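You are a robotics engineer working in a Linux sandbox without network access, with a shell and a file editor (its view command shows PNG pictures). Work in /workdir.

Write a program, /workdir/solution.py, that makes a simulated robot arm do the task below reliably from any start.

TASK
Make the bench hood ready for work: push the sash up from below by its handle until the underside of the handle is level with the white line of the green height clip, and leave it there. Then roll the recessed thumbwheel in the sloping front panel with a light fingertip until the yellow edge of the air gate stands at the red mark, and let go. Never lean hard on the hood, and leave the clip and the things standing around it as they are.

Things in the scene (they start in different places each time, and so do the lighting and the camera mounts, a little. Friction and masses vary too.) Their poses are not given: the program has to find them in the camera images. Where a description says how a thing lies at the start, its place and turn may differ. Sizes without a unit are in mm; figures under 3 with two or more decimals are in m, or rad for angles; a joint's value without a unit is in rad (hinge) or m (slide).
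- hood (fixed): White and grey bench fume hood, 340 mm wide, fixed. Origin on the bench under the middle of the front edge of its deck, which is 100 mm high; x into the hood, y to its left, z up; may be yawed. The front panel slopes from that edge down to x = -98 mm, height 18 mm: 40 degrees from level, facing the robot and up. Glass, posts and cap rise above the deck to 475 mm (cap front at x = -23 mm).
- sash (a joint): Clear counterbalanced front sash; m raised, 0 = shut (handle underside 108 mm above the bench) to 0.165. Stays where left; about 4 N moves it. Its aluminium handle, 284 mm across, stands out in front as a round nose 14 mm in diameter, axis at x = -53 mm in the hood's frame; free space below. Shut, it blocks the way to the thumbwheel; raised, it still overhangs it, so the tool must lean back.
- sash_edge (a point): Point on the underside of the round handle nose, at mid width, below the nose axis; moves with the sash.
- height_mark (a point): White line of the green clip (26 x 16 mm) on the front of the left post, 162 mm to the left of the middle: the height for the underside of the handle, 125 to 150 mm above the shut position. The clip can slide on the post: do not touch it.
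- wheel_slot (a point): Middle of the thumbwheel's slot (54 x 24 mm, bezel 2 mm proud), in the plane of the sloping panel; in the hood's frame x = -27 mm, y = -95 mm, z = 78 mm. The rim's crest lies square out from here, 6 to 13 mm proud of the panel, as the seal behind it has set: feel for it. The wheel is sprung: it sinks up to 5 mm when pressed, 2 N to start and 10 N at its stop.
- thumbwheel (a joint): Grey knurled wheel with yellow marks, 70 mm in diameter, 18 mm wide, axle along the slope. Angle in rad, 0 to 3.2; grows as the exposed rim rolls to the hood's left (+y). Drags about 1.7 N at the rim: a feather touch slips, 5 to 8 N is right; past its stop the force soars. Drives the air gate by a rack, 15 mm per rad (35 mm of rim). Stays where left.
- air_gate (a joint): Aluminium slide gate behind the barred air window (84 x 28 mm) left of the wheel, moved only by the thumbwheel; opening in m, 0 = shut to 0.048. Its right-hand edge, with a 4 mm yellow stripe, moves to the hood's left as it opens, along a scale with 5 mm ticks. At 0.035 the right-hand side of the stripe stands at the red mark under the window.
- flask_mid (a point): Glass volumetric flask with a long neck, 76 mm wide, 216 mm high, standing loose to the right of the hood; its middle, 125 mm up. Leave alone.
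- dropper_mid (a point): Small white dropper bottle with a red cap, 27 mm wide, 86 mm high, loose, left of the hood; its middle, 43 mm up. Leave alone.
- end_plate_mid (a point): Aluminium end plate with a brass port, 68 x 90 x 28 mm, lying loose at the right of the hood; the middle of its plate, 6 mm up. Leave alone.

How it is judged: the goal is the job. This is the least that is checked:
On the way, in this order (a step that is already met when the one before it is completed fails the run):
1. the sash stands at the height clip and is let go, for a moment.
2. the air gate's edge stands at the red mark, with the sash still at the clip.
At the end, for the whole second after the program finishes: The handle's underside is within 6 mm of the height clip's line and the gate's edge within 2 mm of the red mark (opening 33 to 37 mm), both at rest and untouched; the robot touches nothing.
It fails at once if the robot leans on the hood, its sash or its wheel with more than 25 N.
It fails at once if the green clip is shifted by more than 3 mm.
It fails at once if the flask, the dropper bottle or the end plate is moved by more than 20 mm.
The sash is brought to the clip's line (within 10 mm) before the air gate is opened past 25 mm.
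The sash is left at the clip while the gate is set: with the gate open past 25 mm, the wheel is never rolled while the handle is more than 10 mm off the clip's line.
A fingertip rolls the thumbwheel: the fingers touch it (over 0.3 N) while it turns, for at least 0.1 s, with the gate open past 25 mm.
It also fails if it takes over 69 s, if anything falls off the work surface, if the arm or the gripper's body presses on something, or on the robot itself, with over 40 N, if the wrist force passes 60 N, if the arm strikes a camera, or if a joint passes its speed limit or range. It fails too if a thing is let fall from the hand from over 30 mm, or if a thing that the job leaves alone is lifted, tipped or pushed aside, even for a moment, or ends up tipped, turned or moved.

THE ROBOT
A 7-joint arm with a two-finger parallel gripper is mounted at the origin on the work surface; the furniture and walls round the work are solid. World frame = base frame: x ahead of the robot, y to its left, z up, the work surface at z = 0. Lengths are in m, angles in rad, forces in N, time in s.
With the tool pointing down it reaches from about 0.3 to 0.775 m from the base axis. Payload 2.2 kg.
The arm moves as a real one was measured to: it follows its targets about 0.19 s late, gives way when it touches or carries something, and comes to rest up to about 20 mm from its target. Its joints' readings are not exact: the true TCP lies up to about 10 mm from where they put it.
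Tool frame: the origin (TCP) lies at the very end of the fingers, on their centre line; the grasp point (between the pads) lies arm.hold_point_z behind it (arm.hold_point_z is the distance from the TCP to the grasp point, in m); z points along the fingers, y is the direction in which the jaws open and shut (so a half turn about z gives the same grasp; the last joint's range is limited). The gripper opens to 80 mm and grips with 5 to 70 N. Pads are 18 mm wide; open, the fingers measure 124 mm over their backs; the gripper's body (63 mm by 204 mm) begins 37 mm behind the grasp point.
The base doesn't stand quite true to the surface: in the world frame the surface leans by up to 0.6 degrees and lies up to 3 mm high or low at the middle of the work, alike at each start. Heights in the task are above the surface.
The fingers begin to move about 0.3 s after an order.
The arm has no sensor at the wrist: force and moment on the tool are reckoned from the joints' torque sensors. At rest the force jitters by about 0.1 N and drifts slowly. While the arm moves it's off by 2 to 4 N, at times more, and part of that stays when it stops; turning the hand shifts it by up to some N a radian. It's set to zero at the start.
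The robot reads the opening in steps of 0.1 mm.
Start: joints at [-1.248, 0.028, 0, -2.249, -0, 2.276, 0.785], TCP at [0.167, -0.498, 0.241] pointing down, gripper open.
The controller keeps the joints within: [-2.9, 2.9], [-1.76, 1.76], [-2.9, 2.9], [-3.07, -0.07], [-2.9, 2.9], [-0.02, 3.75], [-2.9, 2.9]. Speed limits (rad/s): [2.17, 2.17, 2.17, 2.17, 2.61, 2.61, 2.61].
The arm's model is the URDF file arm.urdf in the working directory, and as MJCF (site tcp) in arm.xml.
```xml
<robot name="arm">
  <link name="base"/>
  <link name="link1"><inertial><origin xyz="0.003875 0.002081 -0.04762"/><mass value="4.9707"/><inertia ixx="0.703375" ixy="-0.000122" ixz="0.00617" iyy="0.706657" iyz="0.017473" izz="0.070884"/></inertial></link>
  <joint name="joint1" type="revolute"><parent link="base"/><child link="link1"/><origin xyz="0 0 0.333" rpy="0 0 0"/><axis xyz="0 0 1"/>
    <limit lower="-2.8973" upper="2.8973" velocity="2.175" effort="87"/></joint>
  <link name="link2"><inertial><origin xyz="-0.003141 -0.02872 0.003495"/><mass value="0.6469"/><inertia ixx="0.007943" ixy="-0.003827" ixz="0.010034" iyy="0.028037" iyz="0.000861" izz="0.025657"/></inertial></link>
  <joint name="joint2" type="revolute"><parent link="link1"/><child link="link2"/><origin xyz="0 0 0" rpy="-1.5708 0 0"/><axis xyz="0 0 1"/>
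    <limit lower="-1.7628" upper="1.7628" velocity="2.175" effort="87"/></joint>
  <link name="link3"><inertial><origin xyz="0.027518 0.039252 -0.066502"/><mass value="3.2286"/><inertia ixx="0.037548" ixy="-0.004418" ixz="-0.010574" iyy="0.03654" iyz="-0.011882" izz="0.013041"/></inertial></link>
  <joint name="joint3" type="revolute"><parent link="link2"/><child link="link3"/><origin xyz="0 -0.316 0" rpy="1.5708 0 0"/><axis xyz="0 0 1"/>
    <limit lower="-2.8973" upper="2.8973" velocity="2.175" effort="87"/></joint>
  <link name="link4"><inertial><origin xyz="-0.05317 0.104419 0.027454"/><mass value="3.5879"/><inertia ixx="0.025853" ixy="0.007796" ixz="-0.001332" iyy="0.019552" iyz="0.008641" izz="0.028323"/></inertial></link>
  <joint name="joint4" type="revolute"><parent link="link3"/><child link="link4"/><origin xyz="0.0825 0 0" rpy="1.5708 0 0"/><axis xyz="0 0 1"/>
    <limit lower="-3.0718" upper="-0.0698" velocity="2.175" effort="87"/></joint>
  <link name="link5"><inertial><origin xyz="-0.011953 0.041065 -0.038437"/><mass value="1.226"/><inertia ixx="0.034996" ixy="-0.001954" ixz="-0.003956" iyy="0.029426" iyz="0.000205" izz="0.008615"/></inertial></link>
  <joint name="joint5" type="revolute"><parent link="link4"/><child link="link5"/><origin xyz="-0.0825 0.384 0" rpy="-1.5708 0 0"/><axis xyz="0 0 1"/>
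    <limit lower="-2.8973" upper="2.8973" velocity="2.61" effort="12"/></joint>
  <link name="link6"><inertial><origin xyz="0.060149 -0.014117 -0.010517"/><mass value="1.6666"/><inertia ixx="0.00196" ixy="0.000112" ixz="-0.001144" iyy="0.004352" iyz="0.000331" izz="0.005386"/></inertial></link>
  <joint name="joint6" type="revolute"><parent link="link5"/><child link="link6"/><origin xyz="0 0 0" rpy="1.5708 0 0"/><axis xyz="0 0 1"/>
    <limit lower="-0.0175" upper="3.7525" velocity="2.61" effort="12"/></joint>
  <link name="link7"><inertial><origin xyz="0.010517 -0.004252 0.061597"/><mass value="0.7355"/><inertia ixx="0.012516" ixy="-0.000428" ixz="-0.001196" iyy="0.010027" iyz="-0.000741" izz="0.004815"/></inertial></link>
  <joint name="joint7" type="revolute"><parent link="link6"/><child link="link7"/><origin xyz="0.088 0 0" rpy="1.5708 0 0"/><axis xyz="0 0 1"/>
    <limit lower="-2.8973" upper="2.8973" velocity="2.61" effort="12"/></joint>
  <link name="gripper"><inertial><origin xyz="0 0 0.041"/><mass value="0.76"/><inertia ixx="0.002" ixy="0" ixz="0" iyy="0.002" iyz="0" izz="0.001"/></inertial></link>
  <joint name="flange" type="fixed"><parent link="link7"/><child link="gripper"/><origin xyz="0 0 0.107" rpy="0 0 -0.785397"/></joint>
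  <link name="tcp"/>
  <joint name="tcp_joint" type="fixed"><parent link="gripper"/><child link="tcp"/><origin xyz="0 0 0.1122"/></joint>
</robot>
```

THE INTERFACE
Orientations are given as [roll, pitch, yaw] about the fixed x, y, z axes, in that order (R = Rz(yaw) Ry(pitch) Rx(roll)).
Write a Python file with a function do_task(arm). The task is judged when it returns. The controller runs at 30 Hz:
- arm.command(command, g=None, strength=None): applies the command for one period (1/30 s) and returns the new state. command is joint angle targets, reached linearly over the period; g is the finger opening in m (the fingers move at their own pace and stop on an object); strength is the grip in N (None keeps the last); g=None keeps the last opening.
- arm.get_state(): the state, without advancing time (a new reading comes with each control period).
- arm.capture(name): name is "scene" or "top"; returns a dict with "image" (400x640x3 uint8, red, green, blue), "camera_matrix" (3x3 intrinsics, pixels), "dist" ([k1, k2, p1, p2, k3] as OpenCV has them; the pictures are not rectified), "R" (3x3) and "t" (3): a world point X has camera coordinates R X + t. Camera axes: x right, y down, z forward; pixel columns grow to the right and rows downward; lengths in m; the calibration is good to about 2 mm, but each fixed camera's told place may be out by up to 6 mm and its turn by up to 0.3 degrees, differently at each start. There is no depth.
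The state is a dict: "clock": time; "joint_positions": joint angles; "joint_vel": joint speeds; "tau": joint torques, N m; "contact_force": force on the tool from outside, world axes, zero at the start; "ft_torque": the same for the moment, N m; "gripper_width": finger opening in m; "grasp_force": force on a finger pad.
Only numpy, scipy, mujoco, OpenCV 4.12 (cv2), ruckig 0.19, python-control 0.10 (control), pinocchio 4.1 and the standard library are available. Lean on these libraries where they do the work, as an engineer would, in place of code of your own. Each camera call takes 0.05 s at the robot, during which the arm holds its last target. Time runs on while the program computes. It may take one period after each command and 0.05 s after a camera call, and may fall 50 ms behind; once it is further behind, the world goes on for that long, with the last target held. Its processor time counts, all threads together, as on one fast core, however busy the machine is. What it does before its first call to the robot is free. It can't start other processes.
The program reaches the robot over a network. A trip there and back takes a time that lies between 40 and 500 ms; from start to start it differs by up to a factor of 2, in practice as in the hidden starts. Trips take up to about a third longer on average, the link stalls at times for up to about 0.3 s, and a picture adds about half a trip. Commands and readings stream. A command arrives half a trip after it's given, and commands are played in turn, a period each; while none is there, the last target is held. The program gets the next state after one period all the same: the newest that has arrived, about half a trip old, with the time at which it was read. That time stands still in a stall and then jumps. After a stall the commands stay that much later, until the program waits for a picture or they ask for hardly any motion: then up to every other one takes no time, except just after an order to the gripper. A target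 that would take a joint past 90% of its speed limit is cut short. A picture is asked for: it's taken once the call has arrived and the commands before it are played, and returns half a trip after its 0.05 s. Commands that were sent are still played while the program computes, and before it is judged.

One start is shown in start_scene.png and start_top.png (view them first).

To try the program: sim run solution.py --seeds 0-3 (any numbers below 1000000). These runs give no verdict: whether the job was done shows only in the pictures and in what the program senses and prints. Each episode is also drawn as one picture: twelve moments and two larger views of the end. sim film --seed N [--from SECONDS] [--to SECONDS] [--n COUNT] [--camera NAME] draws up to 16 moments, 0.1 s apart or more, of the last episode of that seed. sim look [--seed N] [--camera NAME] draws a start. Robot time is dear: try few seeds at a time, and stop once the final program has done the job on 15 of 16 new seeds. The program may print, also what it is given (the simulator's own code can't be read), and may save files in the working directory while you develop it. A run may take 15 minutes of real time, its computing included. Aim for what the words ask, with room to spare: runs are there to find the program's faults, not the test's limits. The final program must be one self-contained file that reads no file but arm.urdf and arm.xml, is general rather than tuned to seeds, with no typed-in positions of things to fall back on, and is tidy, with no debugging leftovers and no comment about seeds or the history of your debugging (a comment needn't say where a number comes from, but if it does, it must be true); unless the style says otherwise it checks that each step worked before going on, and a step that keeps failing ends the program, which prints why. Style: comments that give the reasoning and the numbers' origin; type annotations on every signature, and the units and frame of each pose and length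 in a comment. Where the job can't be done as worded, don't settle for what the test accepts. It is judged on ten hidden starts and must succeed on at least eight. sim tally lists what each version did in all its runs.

View /workdir/start_scene.png

View /workdir/start_top.png

```bash
cd /workdir; ls -la; cat arm.xml; sim --help; sim run --help; sim look --help; sim film --help; nproc
```

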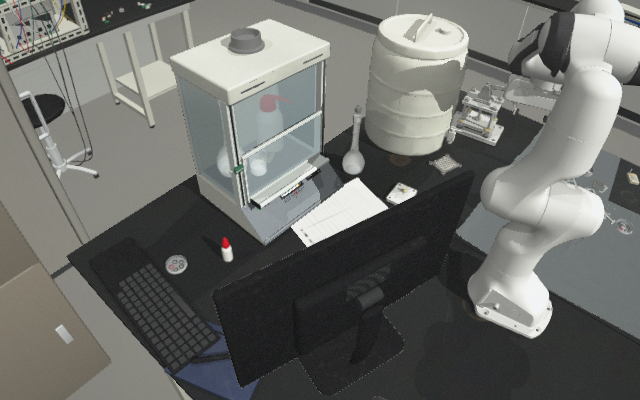

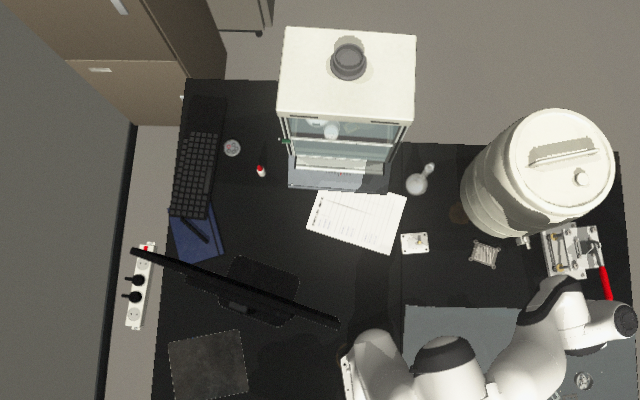

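```text
total 820
drwxr-xr-x  3 agent agent   4096 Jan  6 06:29 .
drwxr-xr-x 23 root  root    4096 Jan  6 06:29 ..
-rw-r--r--  1 agent agent   3571 Jan  1  1970 arm.urdf
-rw-r--r--  1 agent agent   2540 Jan  1  1970 arm.xml
drwxr-xr-x  2 agent agent   4096 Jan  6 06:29 pics
-rw-r--r--  1 agent agent 415554 Jan  1  1970 start_scene.png
-rw-r--r--  1 agent agent 401134 Jan  1  1970 start_top.png
<mujoco model="arm">
  <compiler angle="radian" eulerseq="XYZ"/>
  <worldbody>
    <body name="link1" pos="0 0 0.333" euler="0 0 0">
      <joint name="joint1" axis="0 0 1" range="-2.8973 2.8973" armature="0.161"/>
      <inertial pos="0.003875 0.002081 -0.04762" mass="4.9707" fullinertia="0.703375 0.706657 0.070884 -0.000122 0.00617 0.017473"/>
      <body name="link2" pos="0 0 0" euler="-1.5708 0 0">
        <joint name="joint2" axis="0 0 1" range="-1.7628 1.7628" armature="0.236"/>
        <inertial pos="-0.003141 -0.02872 0.003495" mass="0.6469" fullinertia="0.007943 0.028037 0.025657 -0.003827 0.010034 0.000861"/>
        <body name="link3" pos="0 -0.316 0" euler="1.5708 0 0">
          <joint name="joint3" axis="0 0 1" range="-2.8973 2.8973" armature="0.154"/>
          <inertial pos="0.027518 0.039252 -0.066502" mass="3.2286" fullinertia="0.037548 0.03654 0.013041 -0.004418 -0.010574 -0.011882"/>
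          <body name="link4" pos="0.0825 0 0" euler="1.5708 0 0">
            <joint name="joint4" axis="0 0 1" range="-3.0718 -0.0698" armature="0.104"/>
            <inertial pos="-0.05317 0.104419 0.027454" mass="3.5879" fullinertia="0.025853 0.019552 0.028323 0.007796 -0.001332 0.008641"/>
            <body name="link5" pos="-0.0825 0.384 0" euler="-1.5708 0 0">
              <joint name="joint5" axis="0 0 1" range="-2.8973 2.8973" armature="0.0567"/>
              <inertial pos="-0.011953 0.041065 -0.038437" mass="1.226" fullinertia="0.034996 0.029426 0.008615 -0.001954 -0.003956 0.000205"/>
              <body name="link6" pos="0 0 0" euler="1.5708 0 0">
                <joint name="joint6" axis="0 0 1" range="-0.0175 3.7525" armature="0.0485"/>
                <inertial pos="0.060149 -0.014117 -0.010517" mass="1.6666" fullinertia="0.00196 0.004352 0.005386 0.000112 -0.001144 0.000331"/>
                <body name="link7" pos="0.088 0 0" euler="1.5708 0 0">
                  <joint name="joint7" axis="0 0 1" range="-2.8973 2.8973" armature="0.033"/>
                  <inertial pos="0.010517 -0.004252 0.061597" mass="0.7355" fullinertia="0.012516 0.010027 0.004815 -0.000428 -0.001196 -0.000741"/>
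                  <body name="gripper" pos="0 0 0.107" euler="0 0 -0.785397">
                    <inertial pos="0 0 0.041" mass="0.76" diaginertia="0.002 0.002 0.001"/>
                    <site name="tcp" pos="0 0 0.1122"/>
                  </body>
                </body>
              </body>
            </body>
          </body>
        </body>
      </body>
    </body>
  </worldbody>
</mujoco>usage: sim [-h] {run,look,film,tally} ...

positional arguments:
  {run,look,film,tally}

options:
  -h, --help            show this help message and exit
usage: sim run [-h] [--seeds SEEDS] [--film] program

positional arguments:
  program

options:
  -h, --help     show this help message and exit
  --seeds SEEDS
  --film
usage: sim look [-h] [--seed SEED] [--camera CAMERA]

options:
  -h, --help       show this help message and exit
  --seed SEED
  --camera CAMERA
usage: sim film [-h] [--seed SEED] [--from START] [--to STOP] [--n N]
                [--camera CAMERA]

options:
  -h, --help       show this help message and exit
  --seed SEED
  --from START
  --to STOP
  --n N
  --camera CAMERA
4
```

```bash
cd /workdir; for s in 0 1 2 3; do sim look --seed $s; done; sim look --seed 0 --camera top;  sim look --seed 0 --camera foo; ls -la pics; sim tally
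```

```text
picture: /workdir/pics/look_1.png
picture: /workdir/pics/look_2.png
picture: /workdir/pics/look_3.png
picture: /workdir/pics/look_4.png
picture: /workdir/pics/look_5.png
total 2004
drwxr-xr-x 2 agent agent   4096 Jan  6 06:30 .
drwxr-xr-x 3 agent agent   4096 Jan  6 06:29 ..
-rw-r--r-- 1 agent agent 400404 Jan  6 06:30 look_1.png
-rw-r--r-- 1 agent agent 406369 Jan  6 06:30 look_2.png
-rw-r--r-- 1 agent agent 417759 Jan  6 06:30 look_3.png
-rw-r--r-- 1 agent agent 411585 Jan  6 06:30 look_4.png
-rw-r--r-- 1 agent agent 398241 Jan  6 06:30 look_5.png
no runs yet
refused: cameras: scene, top
```

```bash
cd /workdir; python -c "
import cv2,numpy as np
I=[cv2.imread(f'pics/look_{i}.png') for i in range(1,5)]
print(I[0].shape)
cv2.imwrite('pics/m.png',np.vstack([np.hstack(I[:2]),np.hstack(I[2:])]))"
mkdir -p data
cat > grab.py <<'E'
import pickle,time,os,numpy as np
def do_task(arm):
    out={}
    s=arm.get_state(); print(s)
    for n in ('scene','top'):
        out[n]=[arm.capture(n) for _ in range(2)]
        print(arm.get_state()['clock'])
    c=out['top'][0]; print({k:v for k,v in c.items() if k!='image'})
    c=out['scene'][0]; print({k:v for k,v in c.items() if k!='image'})
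    out['s']=s
    pickle.dump(out,open('data/g_%d.pkl'%time.time_ns(),'wb'))
E
sim run grab.py --seeds 0-3; ls data
```

View /workdir/pics/m.png

```text
(400, 640, 3)
seed 0: ran (1.83 s)
  peaks (forces smoothed over 0.04 s; joint_speed as a share of its limit): {'wrist_N': 0.05, 'joint_speed': 0.0}
  printed:
    {'clock': 0.0, 'joint_positions': array([-1.24810170e+00,  3.42938197e-02,  1.03290657e-04, -2.24792706e+00,
           -9.91720904e-06,  2.27624050e+00,  7.85403080e-01]), 'joint_vel': array([-0.00333509, -0.00128387, -0.00269437, -0.00028368,  0.00152164,
            0.00497934,  0.00050454]), 'tau': array([  0.10646426, -30.17650935,   0.14598959,  21.36809605,
             0.47145272,   2.44403332,  -0.05344514]), 'contact_force': array([0., 0., 0.]), 'ft_torque': array([-0.00155031, -0.0010028 , -0.00233191]), 'grasp_force': 0.0, 'gripper_width': 0.080512}
    0.2417
    0.5083
    {'camera_matrix': array([[434.06656158,   0.        , 323.53895586],
           [  0.        , 434.06656158, 205.85587598],
           [  0.        ,   0.        ,   1.        ]]), 'dist': array([-0.07267797,  0.        ,  0.        ,  0.        ,  0.        ]), 'R': array([[-0.004109  , -0.99999076,  0.00126364],
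           [-0.9769515 ,  0.00374463, -0.21342856],
           [ 0.21342186, -0.00211149, -0.97695786]]), 't': array([0.17851743, 0.50967691, 1.36975046])}
    {'camera_matrix': array([[434.02358333,   0.        , 315.47439231],
           [  0.        , 434.02358333, 197.28568523],
           [  0.        ,   0.        ,   1.        ]]), 'dist': array([-0.11367435,  0.        ,  0.        ,  0.        ,  0.        ]), 'R': array([[-0.79288724, -0.60915981, -0.01594191],
           [-0.41720379,  0.5617324 , -0.71442124],
           [ 0.4441518 , -0.55980446, -0.69953424]]), 't': array([0.45111833, 0.22007056, 1.11318735])}
seed 1: ran (1.76 s)
  peaks (forces smoothed over 0.04 s; joint_speed as a share of its limit): {'wrist_N': 0.05, 'joint_speed': 0.0}
  printed:
    {'clock': 0.0, 'joint_positions': array([-1.24809963e+00,  3.42957161e-02,  1.00404904e-04, -2.24792912e+00,
           -9.33267132e-06,  2.27624597e+00,  7.85398990e-01]), 'joint_vel': array([-2.85108294e-03, -5.46553176e-05,  3.62049153e-03,  2.57970903e-03,
            1.93712249e-03,  2.46694071e-03,  1.45280152e-03]), 'tau': array([  0.107013  , -30.17242621,   0.14795251,  21.37295658,
             0.47508994,   2.44560154,  -0.05350907]), 'contact_force': array([0., 0., 0.]), 'ft_torque': array([ 0.00230115, -0.00526493,  0.00155768]), 'grasp_force': 0.0, 'gripper_width': 0.080512}
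    0.2083
    0.4417
    {'camera_matrix': array([[434.06656158,   0.        , 323.53895586],
           [  0.        , 434.06656158, 205.85587598],
           [  0.        ,   0.        ,   1.        ]]), 'dist': array([-0.07267797,  0.        ,  0.        ,  0.        ,  0.        ]), 'R': array([[-0.01894988, -0.99981498,  0.00330169],
           [-0.98170394,  0.01798062, -0.18956283],
           [ 0.18946839, -0.00683347, -0.98186304]]), 't': array([0.16792034, 0.4726803 , 1.37820965])}
    {'camera_matrix': array([[434.02358333,   0.        , 315.47439231],
           [  0.        , 434.02358333, 197.28568523],
           [  0.        ,   0.        ,   1.        ]]), 'dist': array([-0.11367435,  0.        ,  0.        ,  0.        ,  0.        ]), 'R': array([[-0.76042852, -0.64941994, -0.00148603],
           [-0.4532416 ,  0.53235245, -0.71496358],
           [ 0.4651027 , -0.54300516, -0.69916012]]), 't': array([0.49436666, 0.2411209 , 1.10504404])}
seed 2: ran (1.81 s)
  peaks (forces smoothed over 0.04 s; joint_speed as a share of its limit): {'wrist_N': 0.05, 'joint_speed': 0.0}
  printed:
    {'clock': 0.0, 'joint_positions': array([-1.24809684e+00,  3.42957869e-02,  1.01735762e-04, -2.24792725e+00,
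           -1.15839658e-05,  2.27624763e+00,  7.85400369e-01]), 'joint_vel': array([ 0.00203809,  0.00126595,  0.00203038, -0.00269669,  0.00152853,
            0.00077808,  0.00042966]), 'tau': array([  0.1063906 , -30.17617407,   0.14184993,  21.36805152,
             0.47257135,   2.44431044,  -0.05786171]), 'contact_force': array([0., 0., 0.]), 'ft_torque': array([ 0.00057954,  0.00302348, -0.0016467 ]), 'grasp_force': 0.0, 'gripper_width': 0.080512}
    0.225
    0.4833
    {'camera_matrix': array([[434.06656158,   0.        , 323.53895586],
           [  0.        , 434.06656158, 205.85587598],
           [  0.        ,   0.        ,   1.        ]]), 'dist': array([-0.07267797,  0.        ,  0.        ,  0.        ,  0.        ]), 'R': array([[-0.02462968, -0.99966596, -0.00783226],
           [-0.97776686,  0.02572066, -0.20811152],
           [ 0.20824346,  0.0025324 , -0.97807374]]), 't': array([0.1774974 , 0.49021569, 1.39843807])}
    {'camera_matrix': array([[434.02358333,   0.        , 315.47439231],
           [  0.        , 434.02358333, 197.28568523],
           [  0.        ,   0.        ,   1.        ]]), 'dist': array([-0.11367435,  0.        ,  0.        ,  0.        ,  0.        ]), 'R': array([[-0.76801795, -0.64041811,  0.00361549],
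           [-0.45136817,  0.53727862, -0.71245944],
           [ 0.4543294 , -0.54881355, -0.70170398]]), 't': array([0.45421615, 0.23982609, 1.11516228])}
seed 3: ran (1.74 s)
  peaks (forces smoothed over 0.04 s; joint_speed as a share of its limit): {'wrist_N': 0.05, 'joint_speed': 0.0}
  printed:
    {'clock': 0.0, 'joint_positions': array([-1.24809885e+00,  3.42954146e-02,  9.96690075e-05, -2.24792749e+00,
           -6.54768023e-06,  2.27624488e+00,  7.85401022e-01]), 'joint_vel': array([ 3.10373741e-04,  1.91919882e-03, -6.06364838e-04, -1.92604627e-03,
           -7.50509811e-05, -2.05937306e-03, -1.97422685e-06]), 'tau': array([  0.11053606, -30.17443043,   0.14398169,  21.36432257,
             0.47246519,   2.4466804 ,  -0.0526569 ]), 'contact_force': array([0., 0., 0.]), 'ft_torque': array([-0.00153152, -0.00212909, -0.00325574]), 'grasp_force': 0.0, 'gripper_width': 0.080512}
    0.2083
    0.425
    {'camera_matrix': array([[434.06656158,   0.        , 323.53895586],
           [  0.        , 434.06656158, 205.85587598],
           [  0.        ,   0.        ,   1.        ]]), 'dist': array([-0.07267797,  0.        ,  0.        ,  0.        ,  0.        ]), 'R': array([[ 0.01866384, -0.99982528,  0.00103224],
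           [-0.98037545, -0.0185034 , -0.19626923],
           [ 0.19625404,  0.00265116, -0.9805495 ]]), 't': array([0.15544318, 0.49434233, 1.39633797])}
    {'camera_matrix': array([[434.02358333,   0.        , 315.47439231],
           [  0.        , 434.02358333, 197.28568523],
           [  0.        ,   0.        ,   1.        ]]), 'dist': array([-0.11367435,  0.        ,  0.        ,  0.        ,  0.        ]), 'R': array([[-0.75418728, -0.65636099,  0.01979388],
           [-0.47079423,  0.51945795, -0.71310324],
           [ 0.45777106, -0.54713224, -0.70077955]]), 't': array([0.46664245, 0.25472257, 1.11812007])}
4 run
g_1799217024203300869.pkl
g_1799217024381004578.pkl
g_1799217024385077048.pkl
g_1799217024546946028.pkl
```

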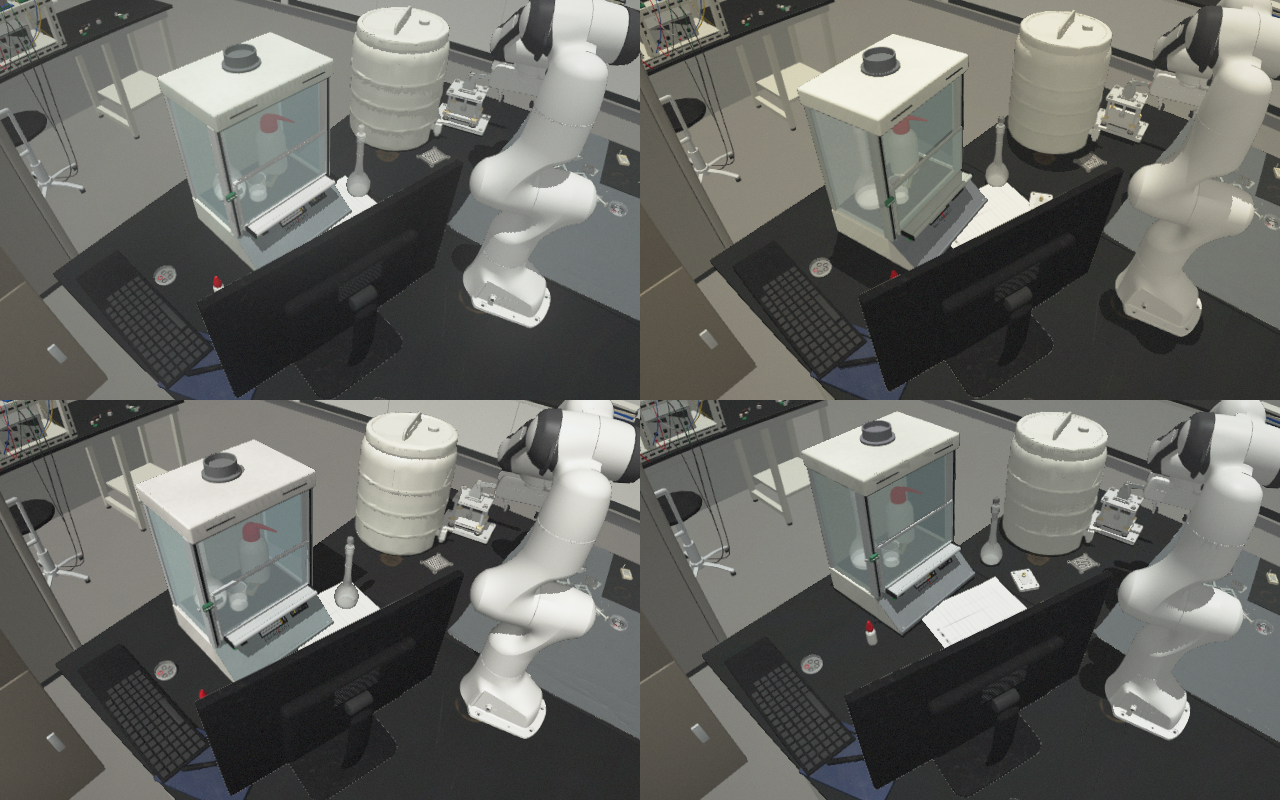

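```bash
cd /workdir; cat > v.py <<'E'
import pickle,glob,cv2,numpy as np
F=sorted(glob.glob('data/g_*.pkl'))
D=[pickle.load(open(f,'rb')) for f in F]
rows=[]
for d in D:
    print(d['top'][0]['t'], -d['top'][0]['R'].T@d['top'][0]['t'], -d['scene'][0]['R'].T@d['scene'][0]['t'], np.std(d['top'][0]['image'].astype(float)-d['top'][1]['image']))
T=[cv2.resize(d['top'][0]['image'][10:250,220:460,::-1],None,fx=3.5,fy=3.5,interpolation=cv2.INTER_CUBIC) for d in D]
cv2.imwrite('pics/t.png',np.vstack([np.hstack(T[:2]),np.hstack(T[2:])]))
T=[cv2.resize(d['scene'][0]['image'][10:290,130:380,::-1],None,fx=3.2,fy=3.2,interpolation=cv2.INTER_CUBIC) for d in D]
cv2.imwrite('pics/s.png',np.vstack([np.hstack(T[:2]),np.hstack(T[2:])]))
E
python v.py
```

View /workdir/pics/t.png

View /workdir/pics/s.png

```text
[0.16792034 0.4726803  1.37820965] [0.20608703 0.16880815 1.44226131] [-0.02874244  0.79273488  0.94573003] 2.916955307783024
[0.15544318 0.49434233 1.39633797] [0.20770295 0.16086113 1.46604223] [-0.0399853   0.78572778  0.9559625 ] 2.8397412799574044
[0.1774974  0.49021569 1.39843807] [0.19247278 0.16128804 1.47118529] [-0.049555    0.77405099  0.95173795] 2.890855494505149
[0.17851743 0.50967691 1.36975046] [0.20632846 0.17949944 1.4467425 ] [-0.04492392  0.77434964  0.94312743] 2.810420271166919
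```

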